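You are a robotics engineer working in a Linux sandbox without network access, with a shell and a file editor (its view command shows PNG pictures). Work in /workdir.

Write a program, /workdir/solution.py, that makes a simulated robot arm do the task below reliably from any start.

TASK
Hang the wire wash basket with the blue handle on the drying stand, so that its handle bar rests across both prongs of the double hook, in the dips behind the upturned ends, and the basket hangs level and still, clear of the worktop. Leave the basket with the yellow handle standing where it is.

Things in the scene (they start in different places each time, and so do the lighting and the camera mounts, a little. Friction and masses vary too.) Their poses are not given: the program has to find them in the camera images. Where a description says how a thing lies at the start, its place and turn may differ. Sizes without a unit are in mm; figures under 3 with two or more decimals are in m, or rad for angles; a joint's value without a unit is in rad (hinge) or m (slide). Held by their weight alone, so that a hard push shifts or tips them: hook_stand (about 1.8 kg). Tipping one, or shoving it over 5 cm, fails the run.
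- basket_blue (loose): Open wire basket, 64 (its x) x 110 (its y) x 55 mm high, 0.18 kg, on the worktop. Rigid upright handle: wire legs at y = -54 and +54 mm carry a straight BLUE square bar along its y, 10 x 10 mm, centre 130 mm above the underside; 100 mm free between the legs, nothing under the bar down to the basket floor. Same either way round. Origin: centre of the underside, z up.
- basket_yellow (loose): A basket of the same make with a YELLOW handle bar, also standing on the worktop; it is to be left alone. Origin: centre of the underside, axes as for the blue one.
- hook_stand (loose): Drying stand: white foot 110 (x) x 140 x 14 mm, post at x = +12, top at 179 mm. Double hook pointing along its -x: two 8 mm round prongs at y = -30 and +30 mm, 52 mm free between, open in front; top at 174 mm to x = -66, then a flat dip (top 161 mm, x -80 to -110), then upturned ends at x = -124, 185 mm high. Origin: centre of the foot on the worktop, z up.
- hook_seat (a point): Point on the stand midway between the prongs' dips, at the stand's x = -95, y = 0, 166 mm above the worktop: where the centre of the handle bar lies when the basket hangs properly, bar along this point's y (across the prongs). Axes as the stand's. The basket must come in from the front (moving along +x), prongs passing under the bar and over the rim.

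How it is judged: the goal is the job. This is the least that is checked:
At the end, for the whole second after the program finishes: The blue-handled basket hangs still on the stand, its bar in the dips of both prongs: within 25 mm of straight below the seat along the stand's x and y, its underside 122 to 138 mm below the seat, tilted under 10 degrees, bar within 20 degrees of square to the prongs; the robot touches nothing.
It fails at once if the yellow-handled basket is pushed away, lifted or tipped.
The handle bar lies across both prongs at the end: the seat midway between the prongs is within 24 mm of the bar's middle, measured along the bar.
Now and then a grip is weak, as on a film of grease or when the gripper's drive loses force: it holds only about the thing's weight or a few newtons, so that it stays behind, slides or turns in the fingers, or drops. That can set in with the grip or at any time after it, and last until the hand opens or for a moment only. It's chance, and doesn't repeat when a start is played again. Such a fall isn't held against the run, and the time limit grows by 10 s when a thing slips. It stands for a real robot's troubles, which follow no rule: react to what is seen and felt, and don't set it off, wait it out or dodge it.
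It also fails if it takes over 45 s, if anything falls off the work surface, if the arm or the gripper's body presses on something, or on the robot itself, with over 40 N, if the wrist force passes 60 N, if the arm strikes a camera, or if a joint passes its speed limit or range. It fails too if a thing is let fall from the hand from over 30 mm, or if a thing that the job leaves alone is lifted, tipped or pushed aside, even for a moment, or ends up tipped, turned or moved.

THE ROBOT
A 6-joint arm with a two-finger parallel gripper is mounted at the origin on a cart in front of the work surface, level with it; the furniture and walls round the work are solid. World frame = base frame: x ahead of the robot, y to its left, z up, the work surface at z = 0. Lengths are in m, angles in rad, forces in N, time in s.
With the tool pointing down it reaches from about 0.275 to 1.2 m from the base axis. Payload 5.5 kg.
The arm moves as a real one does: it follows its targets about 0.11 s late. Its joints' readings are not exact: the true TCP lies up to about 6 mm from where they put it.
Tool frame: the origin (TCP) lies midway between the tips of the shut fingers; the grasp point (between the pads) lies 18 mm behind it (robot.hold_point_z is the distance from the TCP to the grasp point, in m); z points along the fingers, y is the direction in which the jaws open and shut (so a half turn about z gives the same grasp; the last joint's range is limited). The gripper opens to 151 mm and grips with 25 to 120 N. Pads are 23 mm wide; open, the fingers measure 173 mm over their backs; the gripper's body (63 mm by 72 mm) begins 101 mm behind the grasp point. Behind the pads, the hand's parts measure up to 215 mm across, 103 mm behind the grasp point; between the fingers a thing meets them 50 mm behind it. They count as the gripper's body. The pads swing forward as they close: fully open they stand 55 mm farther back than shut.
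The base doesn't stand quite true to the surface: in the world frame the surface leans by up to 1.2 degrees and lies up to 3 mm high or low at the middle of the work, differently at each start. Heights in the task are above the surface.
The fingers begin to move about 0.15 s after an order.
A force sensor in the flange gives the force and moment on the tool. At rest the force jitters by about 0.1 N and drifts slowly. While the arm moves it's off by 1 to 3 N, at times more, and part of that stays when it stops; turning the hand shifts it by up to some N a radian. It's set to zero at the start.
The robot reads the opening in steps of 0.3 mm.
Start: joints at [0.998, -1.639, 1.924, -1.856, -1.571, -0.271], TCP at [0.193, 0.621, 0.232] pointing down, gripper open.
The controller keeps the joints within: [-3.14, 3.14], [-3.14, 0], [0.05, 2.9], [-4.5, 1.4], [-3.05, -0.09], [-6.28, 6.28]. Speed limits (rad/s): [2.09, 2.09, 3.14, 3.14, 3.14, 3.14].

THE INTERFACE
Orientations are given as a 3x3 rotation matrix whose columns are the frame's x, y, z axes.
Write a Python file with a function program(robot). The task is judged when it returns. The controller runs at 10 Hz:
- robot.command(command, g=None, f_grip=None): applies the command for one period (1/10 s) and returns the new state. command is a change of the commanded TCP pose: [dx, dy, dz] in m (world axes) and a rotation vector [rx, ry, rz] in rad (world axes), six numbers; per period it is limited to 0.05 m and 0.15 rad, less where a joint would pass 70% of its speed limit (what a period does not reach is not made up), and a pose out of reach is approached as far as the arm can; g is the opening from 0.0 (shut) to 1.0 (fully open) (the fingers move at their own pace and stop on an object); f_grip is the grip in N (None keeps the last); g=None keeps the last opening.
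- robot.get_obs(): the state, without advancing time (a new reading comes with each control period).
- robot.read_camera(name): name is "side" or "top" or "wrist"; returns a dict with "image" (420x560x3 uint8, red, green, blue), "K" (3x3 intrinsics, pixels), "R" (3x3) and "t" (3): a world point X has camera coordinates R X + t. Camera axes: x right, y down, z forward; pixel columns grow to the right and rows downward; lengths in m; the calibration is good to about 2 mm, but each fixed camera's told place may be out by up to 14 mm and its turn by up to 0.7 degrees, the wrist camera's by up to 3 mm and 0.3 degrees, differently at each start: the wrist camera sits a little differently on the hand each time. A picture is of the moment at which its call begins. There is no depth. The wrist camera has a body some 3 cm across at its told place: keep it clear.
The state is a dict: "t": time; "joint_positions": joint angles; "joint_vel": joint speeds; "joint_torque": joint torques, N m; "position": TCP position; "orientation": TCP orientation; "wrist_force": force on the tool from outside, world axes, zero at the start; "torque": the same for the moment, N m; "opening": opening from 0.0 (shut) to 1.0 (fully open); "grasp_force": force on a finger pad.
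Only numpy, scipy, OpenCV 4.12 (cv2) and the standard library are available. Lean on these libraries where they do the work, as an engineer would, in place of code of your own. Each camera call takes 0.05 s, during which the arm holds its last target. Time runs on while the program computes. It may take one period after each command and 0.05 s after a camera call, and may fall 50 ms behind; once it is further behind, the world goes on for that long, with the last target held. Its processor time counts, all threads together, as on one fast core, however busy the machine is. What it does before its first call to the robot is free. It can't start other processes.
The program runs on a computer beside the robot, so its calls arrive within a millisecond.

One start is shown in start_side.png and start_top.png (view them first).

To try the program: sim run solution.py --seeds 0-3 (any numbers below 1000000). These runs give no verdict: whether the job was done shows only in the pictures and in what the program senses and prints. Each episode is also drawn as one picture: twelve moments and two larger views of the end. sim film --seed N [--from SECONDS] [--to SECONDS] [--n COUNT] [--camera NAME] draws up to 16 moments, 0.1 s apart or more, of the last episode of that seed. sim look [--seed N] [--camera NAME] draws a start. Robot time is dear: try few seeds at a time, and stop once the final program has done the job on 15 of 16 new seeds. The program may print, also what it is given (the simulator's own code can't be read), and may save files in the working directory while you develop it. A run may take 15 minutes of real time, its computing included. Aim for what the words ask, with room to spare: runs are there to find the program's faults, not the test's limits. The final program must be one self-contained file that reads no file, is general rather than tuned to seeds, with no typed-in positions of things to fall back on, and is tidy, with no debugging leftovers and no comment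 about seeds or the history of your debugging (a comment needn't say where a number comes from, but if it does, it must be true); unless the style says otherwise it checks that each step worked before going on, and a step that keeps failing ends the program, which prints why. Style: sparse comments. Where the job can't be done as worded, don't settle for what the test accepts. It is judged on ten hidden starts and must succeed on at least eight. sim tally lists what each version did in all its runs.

View /workdir/start_side.png

View /workdir/start_top.png

```bash
cd /workdir; ls -la; sim --help; nproc; python3 -c "import cv2,scipy,numpy;print(cv2.__version__,scipy.__version__,numpy.__version__)"
```

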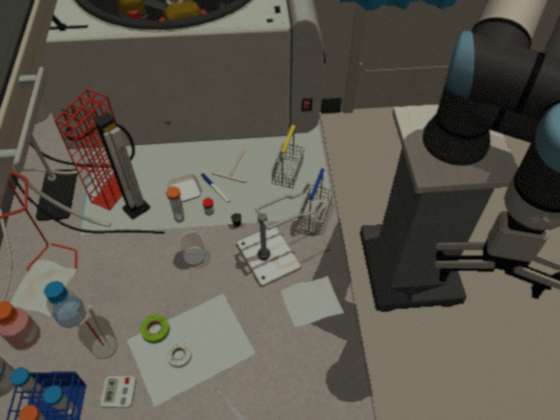

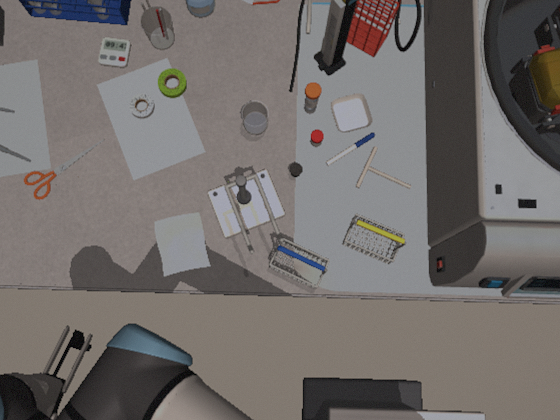

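```text
total 708
drwxr-xr-x  3 agent agent   4096 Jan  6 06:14 .
drwxr-xr-x 23 root  root    4096 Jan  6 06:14 ..
drwxr-xr-x  2 agent agent   4096 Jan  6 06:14 pics
-rw-r--r--  1 agent agent 353223 Jan  1  1970 start_side.png
-rw-r--r--  1 agent agent 354828 Jan  1  1970 start_top.png
usage: sim [-h] {run,look,film,tally} ...

positional arguments:
  {run,look,film,tally}

options:
  -h, --help            show this help message and exit
4
4.12.0 1.16.1 2.3.5
```

```bash
cd /workdir; sim run --help; sim look --help; sim film --help; for s in 1 2 3 4 5 6; do sim look --seed $s; done; ls pics
```

```text
usage: sim run [-h] [--seeds SEEDS] [--film] program

positional arguments:
  program

options:
  -h, --help     show this help message and exit
  --seeds SEEDS
  --film
usage: sim look [-h] [--seed SEED] [--camera CAMERA]

options:
  -h, --help       show this help message and exit
  --seed SEED
  --camera CAMERA
usage: sim film [-h] [--seed SEED] [--from START] [--to STOP] [--n N]
                [--camera CAMERA]

options:
  -h, --help       show this help message and exit
  --seed SEED
  --from START
  --to STOP
  --n N
  --camera CAMERA
picture: /workdir/pics/look_1.png
picture: /workdir/pics/look_2.png
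picture: /workdir/pics/look_3.png
picture: /workdir/pics/look_4.png
picture: /workdir/pics/look_5.png
picture: /workdir/pics/look_6.png
look_1.png
look_2.png
look_3.png
look_4.png
look_5.png
look_6.png
```

View /workdir/pics/look_1.png

View /workdir/pics/look_2.png

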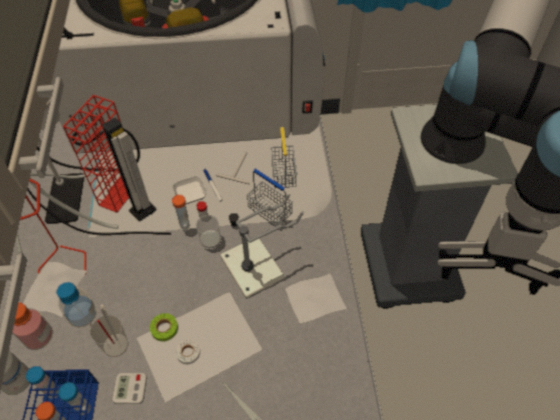

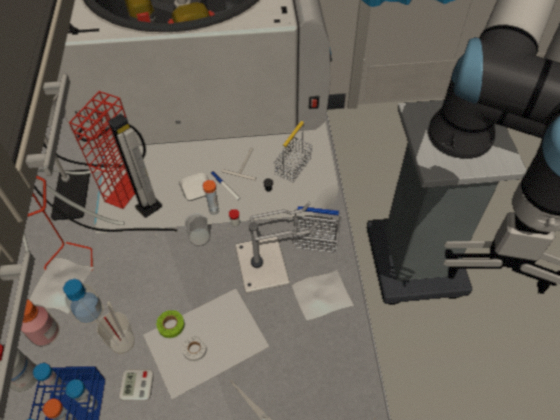

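```bash
cd /workdir; mkdir -p d; cat > probe.py <<'E'
import numpy as np, pickle, time, os
def program(robot):
    np.set_printoptions(precision=4,suppress=True)
    o=robot.get_obs(); print(o)
    D={}
    for n in ("side","top","wrist"):
        c=robot.read_camera(n); D[n]=c
        print(n,c["K"],c["R"],-c["R"].T@c["t"])
    D['o']=o
    pickle.dump(D,open("d/p%d.pkl"%len(os.listdir('d')),"wb"))
E
sim run probe.py --seeds 1; ls d
python3 -c "
import cv2,numpy as np
im=[cv2.imread(f'pics/look_{i}.png') for i in (3,4,5,6)]
cv2.imwrite('m.png',np.vstack([np.hstack(im[:2]),np.hstack(im[2:])]))"
```

View /workdir/m.png

```text
seed 1: ran (1.45 s)
  peaks (forces smoothed over 0.04 s; joint_speed as a share of its limit): {'wrist_N': 0.03, 'joint_speed': 0.0}
  printed:
    {'t': 0.0, 'joint_positions': array([ 0.998 , -1.6387,  1.9242, -1.8563, -1.5708, -0.271 ]), 'joint_vel': array([-0.0002,  0.0003, -0.0009, -0.0003,  0.0027,  0.0009]), 'joint_torque': array([ -0.8894, -39.4304, -47.3256,  -4.5564,  -0.037 ,   0.0068]), 'position': array([0.1932, 0.6206, 0.232 ]), 'orientation': array([[ 0.2972,  0.9548,  0.    ],
           [ 0.9548, -0.2972,  0.    ],
           [ 0.    ,  0.    , -1.    ]]), 'wrist_force': array([0., 0., 0.]), 'torque': array([0.0103, 0.0069, 0.0039]), 'grasp_force': 0.0, 'opening': 0.9997679045092838}
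    side [[548.8143   0.     281.0594]
     [  0.     548.8143 205.6559]
     [  0.       0.       1.    ]] [[-0.9945  0.1041  0.0149]
     [ 0.0739  0.7927 -0.6052]
     [-0.0748 -0.6007 -0.796 ]] [0.6398 1.0845 1.1888]
    top [[667.5128   0.     268.1615]
     [  0.     667.5128 203.9192]
     [  0.       0.       1.    ]] [[-0.0188 -0.9998 -0.0003]
     [-0.9886  0.0186 -0.1495]
     [ 0.1495 -0.0026 -0.9888]] [0.329  0.304  1.4057]
    wrist [[411.9399   0.     279.7554]
     [  0.     411.9399 205.6227]
     [  0.       0.       1.    ]] [[ 0.9549 -0.297  -0.0008]
     [-0.2801 -0.9013  0.3304]
     [-0.0988 -0.3152 -0.9439]] [0.2244 0.703  0.4545]
1 run
p0.pkl
```

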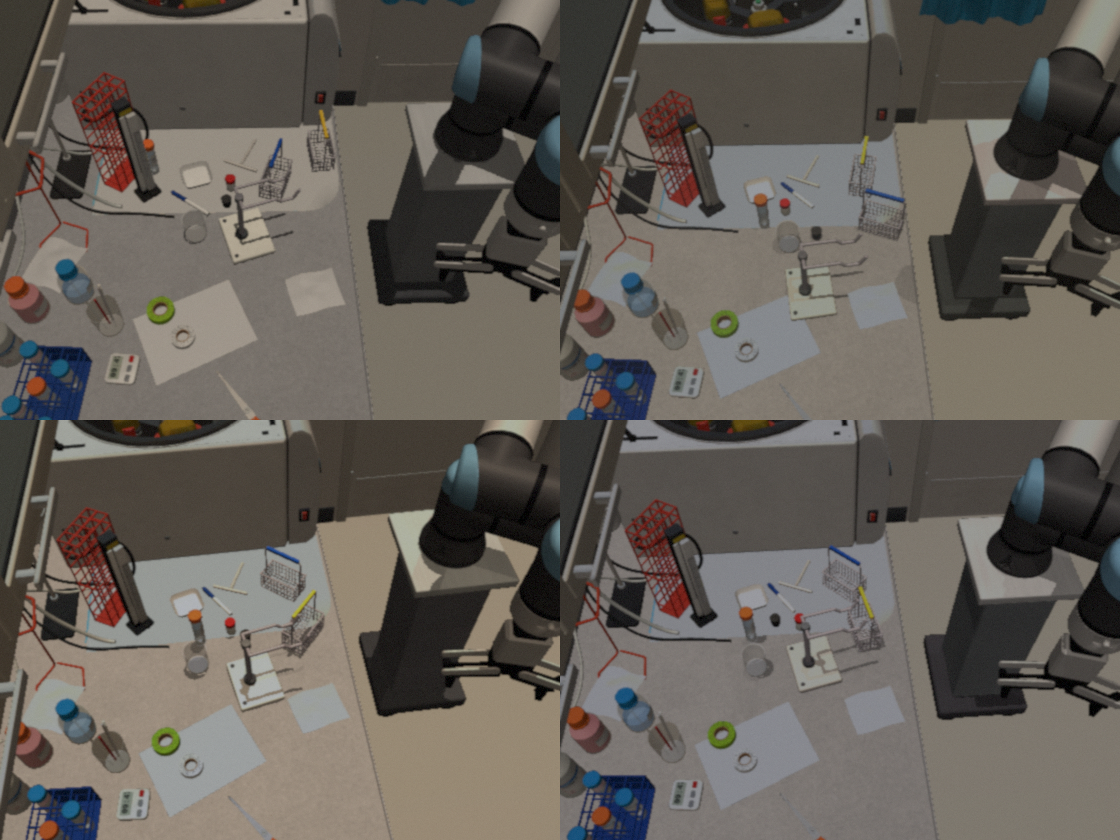

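```bash
cd /workdir; rm d/*; cat > probe.py <<'E'
import numpy as np, pickle, time, os
from scipy.spatial.transform import Rotation as Rot
def down(y):
    c,s=np.cos(y),np.sin(y); return np.array([[c,s,0],[s,-c,0],[0,0,-1.]])
def program(robot):
    np.set_printoptions(precision=4,suppress=True)
    o=robot.get_obs(); D=[]
    P=[o['position'].copy(),o['orientation'].copy()]
    def snap(n):
        c=robot.read_camera(n); c['o']=robot.get_obs(); c['name']=n; D.append(c)
    def go(p,R,n,g=None):
        dp=np.array(p)-P[0]; dr=Rot.from_matrix(R@P[1].T).as_rotvec()
        s=np.linspace(0,1,n+1); s=(1-np.cos(np.pi*s))/2
        for d in np.diff(s): robot.command(np.r_[dp*d,dr*d],g=g)
        for i in range(4): o=robot.command(np.zeros(6))
        P[:]=[np.array(p),R]; print(o['t'],o['position']-p,o['wrist_force'],o['joint_positions'],o['opening'])
    snap('side');snap('top')
    go([.46,.24,.33],down(np.pi/2),20); snap('wrist')
    go([.5,.37,.27],down(np.pi/2+.2),10,g=.35); snap('wrist');snap('side')
    pickle.dump(D,open("d/p%d.pkl"%len(os.listdir('d')),"wb"))
E
sim run probe.py --seeds 5; sim run probe.py --seeds 2; ls d
python3 -c "
import cv2,numpy as np,pickle
r=[]
for i in (0,1):
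  D=pickle.load(open(f'd/p{i}.pkl','rb')); r.append(np.hstack([D[k]['image'] for k in (1,2,3)]))
cv2.imwrite('m.png',np.vstack(r)[...,::-1])"
```

View /workdir/m.png

```text
seed 5: ran (5.35 s)
  peaks (forces smoothed over 0.04 s; joint_speed as a share of its limit): {'wrist_N': 1.36, 'joint_speed': 0.34}
  printed:
    2.5 [ 0. -0. -0.] [-0.4174  0.0524  0.1171] [ 0.1389 -1.9056  1.9585 -1.6237 -1.5708 -1.4319] 0.9997679045092838
    3.95 [-0.  0. -0.] [-1.0153 -1.4775  0.0286] [ 0.3536 -1.7038  1.9135 -1.7804 -1.5708 -1.4172] 0.34963527851458887
seed 5 drawn, picture: /workdir/pics/film_2_5.png
1 run
seed 2: ran (5.35 s)
  peaks (forces smoothed over 0.04 s; joint_speed as a share of its limit): {'wrist_N': 1.35, 'joint_speed': 0.34}
  printed:
    2.5 [ 0. -0.  0.] [-0.5942  0.4201  0.2537] [ 0.1389 -1.9056  1.9585 -1.6237 -1.5708 -1.4319] 0.9997679045092838
    3.95 [-0.  0. -0.] [0.0318 0.1351 0.6195] [ 0.3536 -1.7038  1.9135 -1.7804 -1.5708 -1.4172] 0.34963527851458887
seed 2 drawn, picture: /workdir/pics/film_3_2.png
1 run
p0.pkl
p1.pkl
```

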